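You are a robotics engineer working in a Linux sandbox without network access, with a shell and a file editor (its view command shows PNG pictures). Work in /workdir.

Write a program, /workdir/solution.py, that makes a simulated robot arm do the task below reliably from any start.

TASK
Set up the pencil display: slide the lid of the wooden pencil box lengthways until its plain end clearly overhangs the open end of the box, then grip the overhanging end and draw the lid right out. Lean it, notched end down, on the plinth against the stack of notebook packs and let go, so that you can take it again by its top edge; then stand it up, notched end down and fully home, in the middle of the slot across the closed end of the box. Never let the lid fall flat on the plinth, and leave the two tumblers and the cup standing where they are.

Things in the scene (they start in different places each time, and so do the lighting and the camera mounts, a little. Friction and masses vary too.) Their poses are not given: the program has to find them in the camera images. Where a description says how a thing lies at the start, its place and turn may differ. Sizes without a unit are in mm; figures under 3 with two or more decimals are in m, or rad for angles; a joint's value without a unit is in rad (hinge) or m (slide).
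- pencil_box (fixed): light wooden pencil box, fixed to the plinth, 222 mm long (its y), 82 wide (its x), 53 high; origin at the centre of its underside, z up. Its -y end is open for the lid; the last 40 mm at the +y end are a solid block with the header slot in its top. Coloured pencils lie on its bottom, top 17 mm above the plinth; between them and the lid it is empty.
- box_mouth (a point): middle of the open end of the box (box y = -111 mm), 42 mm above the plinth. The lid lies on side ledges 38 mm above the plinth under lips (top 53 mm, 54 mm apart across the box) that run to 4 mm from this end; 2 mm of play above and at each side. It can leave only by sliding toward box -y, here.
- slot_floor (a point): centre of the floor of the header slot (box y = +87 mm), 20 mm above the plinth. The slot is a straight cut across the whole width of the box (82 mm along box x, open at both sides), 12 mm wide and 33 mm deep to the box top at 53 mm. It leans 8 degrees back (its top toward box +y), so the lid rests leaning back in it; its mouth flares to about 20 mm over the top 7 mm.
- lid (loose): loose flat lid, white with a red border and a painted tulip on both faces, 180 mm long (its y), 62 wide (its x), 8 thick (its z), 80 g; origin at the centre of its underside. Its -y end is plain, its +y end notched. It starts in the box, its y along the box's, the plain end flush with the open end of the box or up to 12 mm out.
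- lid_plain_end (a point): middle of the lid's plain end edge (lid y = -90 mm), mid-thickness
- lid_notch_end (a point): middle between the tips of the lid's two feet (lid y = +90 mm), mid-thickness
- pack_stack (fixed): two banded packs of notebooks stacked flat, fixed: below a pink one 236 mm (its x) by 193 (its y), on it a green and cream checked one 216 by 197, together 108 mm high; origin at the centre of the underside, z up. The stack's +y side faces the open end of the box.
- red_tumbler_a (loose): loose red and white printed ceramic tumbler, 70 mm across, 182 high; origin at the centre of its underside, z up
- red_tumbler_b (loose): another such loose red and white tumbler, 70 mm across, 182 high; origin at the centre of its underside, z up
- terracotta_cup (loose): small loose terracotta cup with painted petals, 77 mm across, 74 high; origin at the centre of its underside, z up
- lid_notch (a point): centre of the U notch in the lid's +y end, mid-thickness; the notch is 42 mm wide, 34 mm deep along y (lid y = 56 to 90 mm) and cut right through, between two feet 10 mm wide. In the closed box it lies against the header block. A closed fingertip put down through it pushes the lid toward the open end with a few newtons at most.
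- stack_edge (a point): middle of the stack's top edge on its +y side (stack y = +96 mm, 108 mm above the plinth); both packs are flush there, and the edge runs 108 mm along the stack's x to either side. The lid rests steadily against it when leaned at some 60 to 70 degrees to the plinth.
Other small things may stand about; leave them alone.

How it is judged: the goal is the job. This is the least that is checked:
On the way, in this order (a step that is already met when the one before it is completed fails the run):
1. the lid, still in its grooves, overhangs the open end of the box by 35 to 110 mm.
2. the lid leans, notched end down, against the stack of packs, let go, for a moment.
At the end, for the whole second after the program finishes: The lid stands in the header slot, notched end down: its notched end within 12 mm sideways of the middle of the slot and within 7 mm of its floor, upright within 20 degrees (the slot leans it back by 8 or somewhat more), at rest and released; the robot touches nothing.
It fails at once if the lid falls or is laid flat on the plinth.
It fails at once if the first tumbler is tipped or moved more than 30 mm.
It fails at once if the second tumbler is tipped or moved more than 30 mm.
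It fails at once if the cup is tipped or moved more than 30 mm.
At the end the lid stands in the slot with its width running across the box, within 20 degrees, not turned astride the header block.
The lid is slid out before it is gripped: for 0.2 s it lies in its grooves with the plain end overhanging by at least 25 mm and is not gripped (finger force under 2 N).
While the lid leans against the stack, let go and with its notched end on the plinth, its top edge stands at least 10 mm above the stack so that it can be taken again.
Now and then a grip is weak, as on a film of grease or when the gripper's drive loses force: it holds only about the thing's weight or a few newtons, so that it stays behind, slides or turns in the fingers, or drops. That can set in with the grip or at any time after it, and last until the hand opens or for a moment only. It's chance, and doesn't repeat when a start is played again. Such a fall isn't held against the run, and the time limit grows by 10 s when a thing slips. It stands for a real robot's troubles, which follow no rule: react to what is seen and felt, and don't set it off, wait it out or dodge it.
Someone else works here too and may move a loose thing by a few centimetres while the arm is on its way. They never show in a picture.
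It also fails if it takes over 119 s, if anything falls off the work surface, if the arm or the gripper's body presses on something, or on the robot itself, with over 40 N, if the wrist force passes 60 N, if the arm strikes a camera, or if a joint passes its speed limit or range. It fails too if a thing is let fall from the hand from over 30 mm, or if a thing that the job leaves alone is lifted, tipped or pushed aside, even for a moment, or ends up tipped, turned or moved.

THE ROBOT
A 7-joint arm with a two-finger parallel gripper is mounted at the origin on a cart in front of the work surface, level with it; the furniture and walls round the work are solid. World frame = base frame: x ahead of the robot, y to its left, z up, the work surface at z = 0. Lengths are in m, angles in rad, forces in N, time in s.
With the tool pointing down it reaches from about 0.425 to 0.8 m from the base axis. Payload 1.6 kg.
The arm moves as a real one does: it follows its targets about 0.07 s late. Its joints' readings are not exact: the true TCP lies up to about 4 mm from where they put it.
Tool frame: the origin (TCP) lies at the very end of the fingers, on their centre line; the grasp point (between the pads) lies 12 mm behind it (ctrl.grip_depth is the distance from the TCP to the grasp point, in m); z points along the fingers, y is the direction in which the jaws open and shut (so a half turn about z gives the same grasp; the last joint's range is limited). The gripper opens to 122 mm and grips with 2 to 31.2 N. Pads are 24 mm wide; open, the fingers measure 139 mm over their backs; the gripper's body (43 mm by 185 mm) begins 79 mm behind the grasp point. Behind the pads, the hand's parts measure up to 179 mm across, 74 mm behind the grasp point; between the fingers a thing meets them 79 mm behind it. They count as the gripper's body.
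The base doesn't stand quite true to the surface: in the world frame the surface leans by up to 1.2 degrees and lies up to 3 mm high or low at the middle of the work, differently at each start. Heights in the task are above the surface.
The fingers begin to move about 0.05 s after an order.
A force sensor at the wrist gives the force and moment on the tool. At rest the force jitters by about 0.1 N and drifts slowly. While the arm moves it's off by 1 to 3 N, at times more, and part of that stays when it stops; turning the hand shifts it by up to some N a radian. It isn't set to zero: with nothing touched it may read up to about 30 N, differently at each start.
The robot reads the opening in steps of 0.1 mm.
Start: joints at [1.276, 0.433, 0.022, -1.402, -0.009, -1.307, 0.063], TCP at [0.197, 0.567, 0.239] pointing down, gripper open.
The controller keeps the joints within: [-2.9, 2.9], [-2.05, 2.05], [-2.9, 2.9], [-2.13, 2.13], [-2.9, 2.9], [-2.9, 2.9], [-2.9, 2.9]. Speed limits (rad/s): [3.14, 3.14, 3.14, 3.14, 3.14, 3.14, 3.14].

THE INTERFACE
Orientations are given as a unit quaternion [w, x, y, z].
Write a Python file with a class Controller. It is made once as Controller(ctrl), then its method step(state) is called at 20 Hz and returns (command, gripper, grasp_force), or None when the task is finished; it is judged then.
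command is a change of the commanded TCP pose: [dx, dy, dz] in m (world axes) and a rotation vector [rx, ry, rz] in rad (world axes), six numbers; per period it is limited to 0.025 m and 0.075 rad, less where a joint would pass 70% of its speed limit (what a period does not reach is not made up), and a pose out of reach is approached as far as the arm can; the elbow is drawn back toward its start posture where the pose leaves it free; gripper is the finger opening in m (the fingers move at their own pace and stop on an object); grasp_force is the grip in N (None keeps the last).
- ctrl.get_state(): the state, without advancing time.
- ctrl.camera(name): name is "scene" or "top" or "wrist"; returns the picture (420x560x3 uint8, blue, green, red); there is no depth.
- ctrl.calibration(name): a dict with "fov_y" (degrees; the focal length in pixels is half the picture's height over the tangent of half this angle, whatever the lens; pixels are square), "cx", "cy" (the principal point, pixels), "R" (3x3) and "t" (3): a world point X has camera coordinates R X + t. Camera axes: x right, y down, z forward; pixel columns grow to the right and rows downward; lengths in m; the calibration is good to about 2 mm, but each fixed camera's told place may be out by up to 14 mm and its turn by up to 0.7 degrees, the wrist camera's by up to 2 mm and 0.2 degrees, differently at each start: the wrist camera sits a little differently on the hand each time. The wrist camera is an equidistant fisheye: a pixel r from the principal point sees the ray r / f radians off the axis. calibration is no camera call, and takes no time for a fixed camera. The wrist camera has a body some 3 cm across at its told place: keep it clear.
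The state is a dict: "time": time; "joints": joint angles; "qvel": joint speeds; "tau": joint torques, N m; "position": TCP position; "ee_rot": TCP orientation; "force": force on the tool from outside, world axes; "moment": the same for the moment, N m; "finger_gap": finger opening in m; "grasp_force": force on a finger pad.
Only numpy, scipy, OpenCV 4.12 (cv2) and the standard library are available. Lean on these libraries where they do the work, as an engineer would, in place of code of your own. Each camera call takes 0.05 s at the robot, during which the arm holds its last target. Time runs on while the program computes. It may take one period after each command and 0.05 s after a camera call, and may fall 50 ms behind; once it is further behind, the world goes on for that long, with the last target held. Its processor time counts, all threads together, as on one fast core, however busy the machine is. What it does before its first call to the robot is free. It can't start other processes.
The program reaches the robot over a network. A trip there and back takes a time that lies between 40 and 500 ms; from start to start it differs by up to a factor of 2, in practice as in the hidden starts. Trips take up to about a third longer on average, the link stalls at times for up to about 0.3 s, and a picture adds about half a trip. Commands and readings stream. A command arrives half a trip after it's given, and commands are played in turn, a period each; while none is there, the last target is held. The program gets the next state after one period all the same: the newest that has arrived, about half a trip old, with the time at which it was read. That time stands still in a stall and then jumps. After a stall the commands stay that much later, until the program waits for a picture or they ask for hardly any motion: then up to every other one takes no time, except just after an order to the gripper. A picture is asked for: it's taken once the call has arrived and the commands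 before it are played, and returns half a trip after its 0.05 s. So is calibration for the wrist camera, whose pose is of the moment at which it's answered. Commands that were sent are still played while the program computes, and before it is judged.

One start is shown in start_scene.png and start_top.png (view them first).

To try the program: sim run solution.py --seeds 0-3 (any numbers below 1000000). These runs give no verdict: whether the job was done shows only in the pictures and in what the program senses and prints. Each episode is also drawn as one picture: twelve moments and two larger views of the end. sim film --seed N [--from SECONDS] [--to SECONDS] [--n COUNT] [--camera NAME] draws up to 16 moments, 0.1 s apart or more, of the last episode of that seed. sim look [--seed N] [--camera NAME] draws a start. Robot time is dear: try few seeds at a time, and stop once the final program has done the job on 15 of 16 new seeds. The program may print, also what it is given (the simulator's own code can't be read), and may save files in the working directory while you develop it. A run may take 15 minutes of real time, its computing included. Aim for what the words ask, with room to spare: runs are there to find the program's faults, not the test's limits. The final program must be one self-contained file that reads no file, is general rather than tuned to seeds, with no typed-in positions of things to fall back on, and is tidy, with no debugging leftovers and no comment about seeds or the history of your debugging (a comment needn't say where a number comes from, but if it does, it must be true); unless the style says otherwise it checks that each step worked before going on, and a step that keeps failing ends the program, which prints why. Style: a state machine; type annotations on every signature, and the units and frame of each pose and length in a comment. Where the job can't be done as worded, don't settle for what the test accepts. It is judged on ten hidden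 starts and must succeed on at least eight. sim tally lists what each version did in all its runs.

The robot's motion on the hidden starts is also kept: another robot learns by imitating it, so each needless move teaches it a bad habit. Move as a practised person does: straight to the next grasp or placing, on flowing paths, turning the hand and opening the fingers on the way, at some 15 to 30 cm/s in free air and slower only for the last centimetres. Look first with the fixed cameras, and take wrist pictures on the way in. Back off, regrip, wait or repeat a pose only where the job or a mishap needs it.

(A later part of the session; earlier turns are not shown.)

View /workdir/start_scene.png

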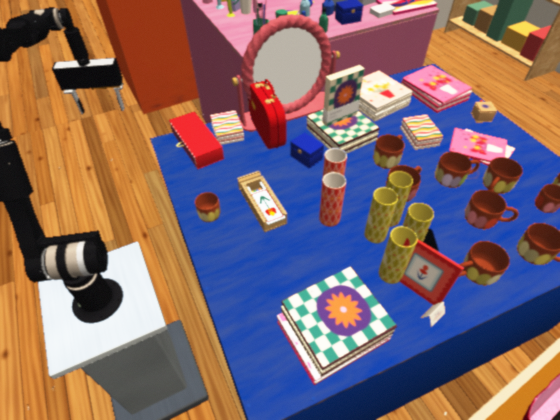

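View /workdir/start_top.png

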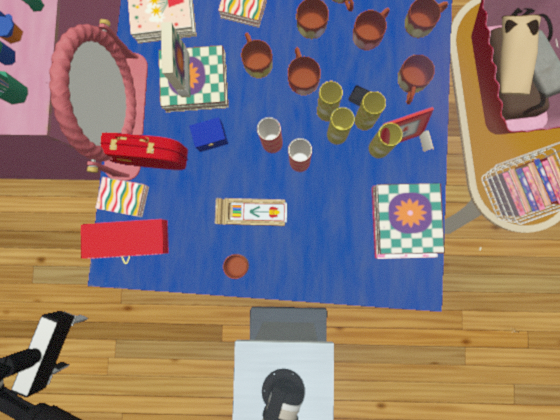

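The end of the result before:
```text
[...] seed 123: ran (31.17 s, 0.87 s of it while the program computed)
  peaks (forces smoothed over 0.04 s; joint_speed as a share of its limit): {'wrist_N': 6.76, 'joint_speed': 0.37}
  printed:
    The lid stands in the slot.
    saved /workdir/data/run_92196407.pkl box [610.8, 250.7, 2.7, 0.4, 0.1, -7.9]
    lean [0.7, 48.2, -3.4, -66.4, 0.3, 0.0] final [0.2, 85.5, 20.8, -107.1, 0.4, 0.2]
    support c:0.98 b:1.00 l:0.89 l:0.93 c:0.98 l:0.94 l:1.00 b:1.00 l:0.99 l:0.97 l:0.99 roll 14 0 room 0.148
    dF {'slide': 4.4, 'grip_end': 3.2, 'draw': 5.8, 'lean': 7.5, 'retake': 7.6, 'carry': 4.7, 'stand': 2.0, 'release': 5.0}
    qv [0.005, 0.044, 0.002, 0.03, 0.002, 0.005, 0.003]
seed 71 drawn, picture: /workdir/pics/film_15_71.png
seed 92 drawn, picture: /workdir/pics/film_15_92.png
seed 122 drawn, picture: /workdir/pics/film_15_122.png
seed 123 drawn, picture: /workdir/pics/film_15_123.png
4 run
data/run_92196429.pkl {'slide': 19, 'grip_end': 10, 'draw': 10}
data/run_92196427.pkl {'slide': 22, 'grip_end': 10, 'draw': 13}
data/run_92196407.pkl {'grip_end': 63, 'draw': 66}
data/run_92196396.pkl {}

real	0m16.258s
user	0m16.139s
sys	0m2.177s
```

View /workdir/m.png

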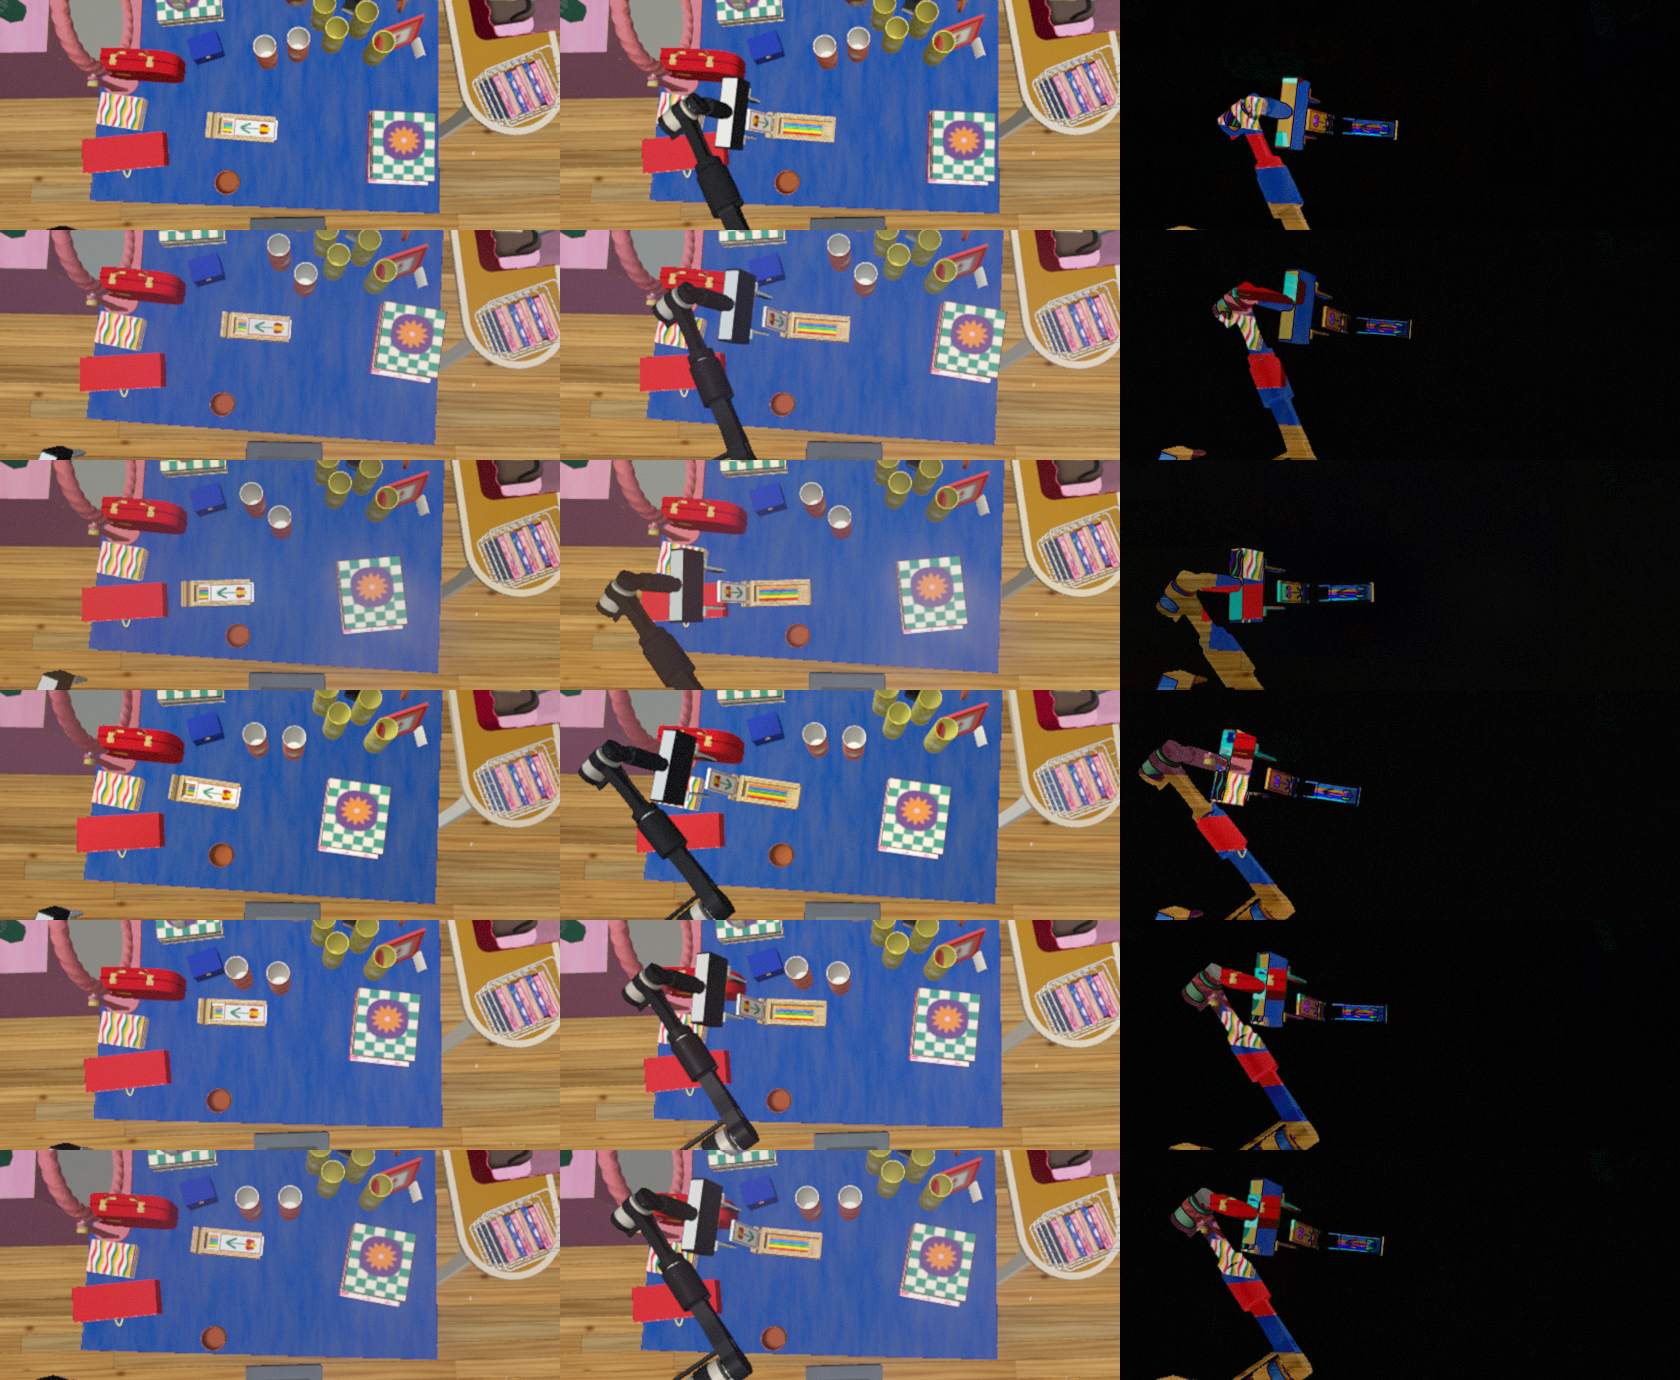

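```bash
cd /workdir; python3 dev/an.py data/run_92196427.pkl | tail -9
```

View /workdir/m2.png

```text
     lid 1.0 [ 612.1  -210.76   79.71  -65.22   -0.94   -8.24] stackfoot [  0.18  53.06  -2.14 -65.25   0.1    0.19]
stand 24.74 gap 61.8 F [-3.84  3.14 -0.96] qv 0.006
     box 1.0 [657.2  170.66  -1.42  -0.01  -0.06  -4.65]
     lid 0.99 [666.59 273.37 166.44 -98.08  -0.16  -5.05] boxfoot [  1.31  94.43  78.2  -98.08  -0.1   -0.41] inhand [ 0.09 -0.6   1.9   0.02  0.04  0.16]
stand 26.96 gap 61.8 F [-5.88  5.53  5.88] qv 0.008
     lid 0.99 [661.51 264.24 110.51 -97.19  -0.35  -4.75] boxfoot [ -2.72  86.32  22.15 -97.19  -0.29  -0.1 ] inhand [ 0.03  0.    2.27  0.85 -0.02 -0.03]
release 28.68 gap 96.0 F [-4.11  2.73  0.18] qv 0.004
     lid 0.94 [ 661.22  279.91  107.27 -106.99   -1.1    -4.4 ] boxfoot [  -3.06   86.74   21.47 -106.99   -1.04    0.25]
delay 6
```

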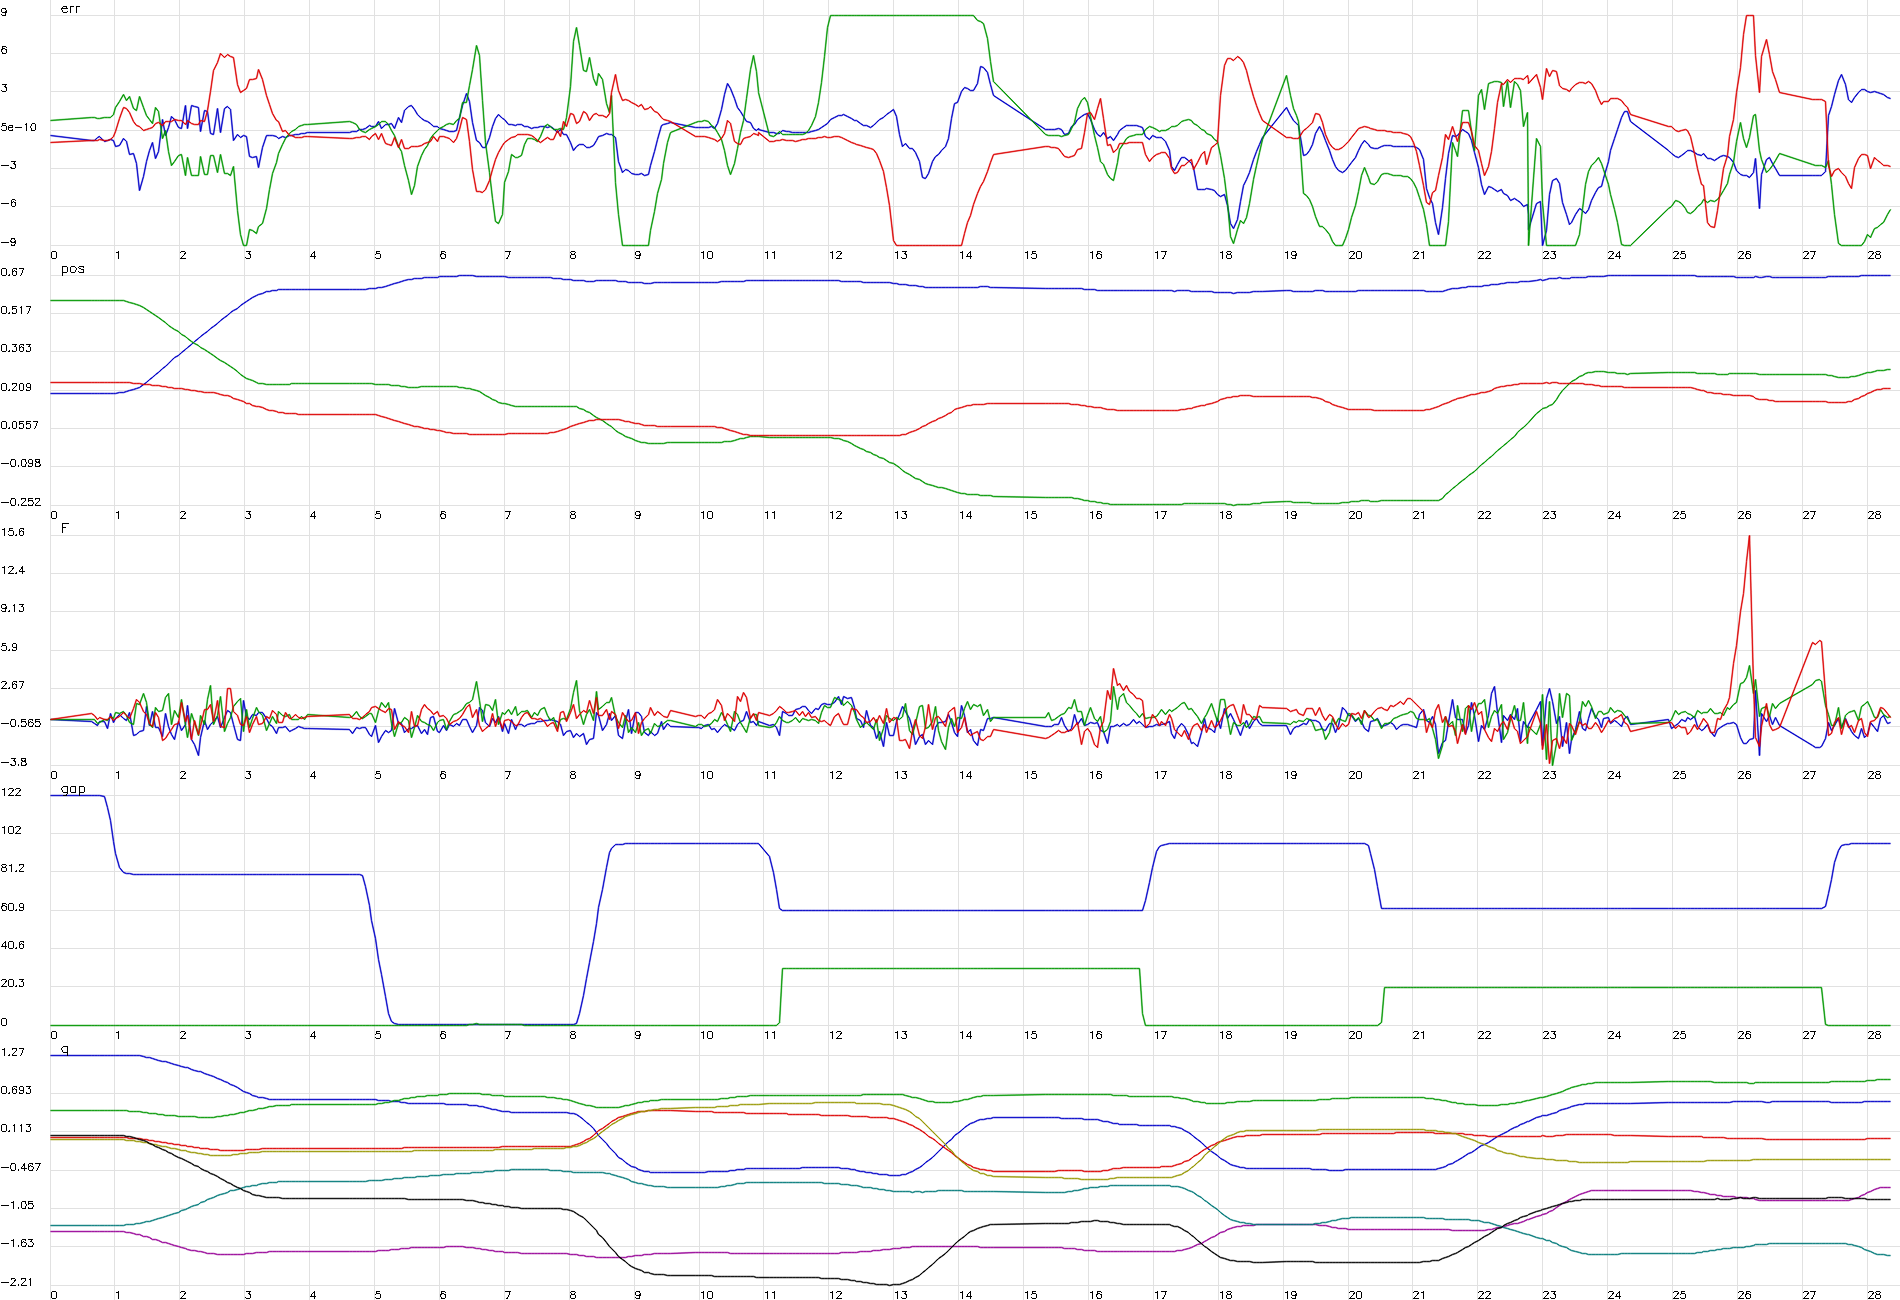

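```bash
cd /workdir; python3 - <<'EOF'
import sys,glob,os,pickle,numpy as np
for f in sorted(glob.glob('data/run_*'))[1:]:
    log,rec=pickle.load(open(f,'rb'));t=np.array([l[0]['time'] for l in log]);o=[]
    for r in rec[1:]:
        i=np.searchsorted(t,r['st']['time'])-1
        o.append('%s %.1f'%(r['step'][:4],1000*np.linalg.norm(log[i][1][:3,3]-r['st']['position'])))
    print(' | '.join(o))
EOF
```

```text
slid 2.2 | grip 0.8 | lean 1.6 | reta 1.4 | stan 0.7 | stan 2.1 | rele 0.8
slid 0.5 | grip 0.6 | lean 2.3 | lean 0.5 | lean 0.5 | lean 0.5 | lean 0.5
slid 3.5 | grip 2.5 | lean 1.1 | reta 0.9 | stan 1.0 | stan 2.1 | rele 0.9
slid 0.7 | grip 0.7 | lean 0.5 | reta 4.9 | stan 0.7 | stan 1.3 | rele 0.7
slid 0.6 | grip 0.4 | lean 2.9 | reta 1.2 | stan 0.7 | stan 2.2 | rele 0.7
slid 0.5 | grip 0.6 | sear 1.5 | pick 0.8 | lean 1.8 | reta 1.4 | stan 2.3 | stan 0.6 | rele 1.2
slid 0.6 | grip 0.1 | lean 0.1 | reta 3.9 | sear 2.9 | pick 3.7 | lean 1.6 | reta 0.6 | stan 2.9 | stan 2.8 | rele 1.3
slid 1.3 | grip 0.8 | lean 0.8 | reta 1.7 | stan 1.1 | stan 1.8 | stan 1.6 | stan 0.4 | stan 0.7 | rele 0.9
slid 1.0 | grip 1.4 | sear 0.7 | pick 0.6 | lean 1.5 | reta 0.9 | stan 0.4 | stan 1.9 | rele 0.7
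slid 0.8 | grip 0.9 | lean 3.1 | reta 0.4 | stan 0.9 | stan 0.8 | rele 1.4
slid 1.1 | grip 3.9 | lean 1.0 | reta 3.8 | stan 0.5 | stan 1.5 | rele 0.9
slid 0.9 | grip 0.5 | lean 1.0 | reta 0.1 | stan 4.9 | stan 0.0 | rele 4.4
slid 0.6 | grip 0.9 | lean 3.6 | reta 0.5 | stan 0.4 | stan 2.3 | rele 0.9
```

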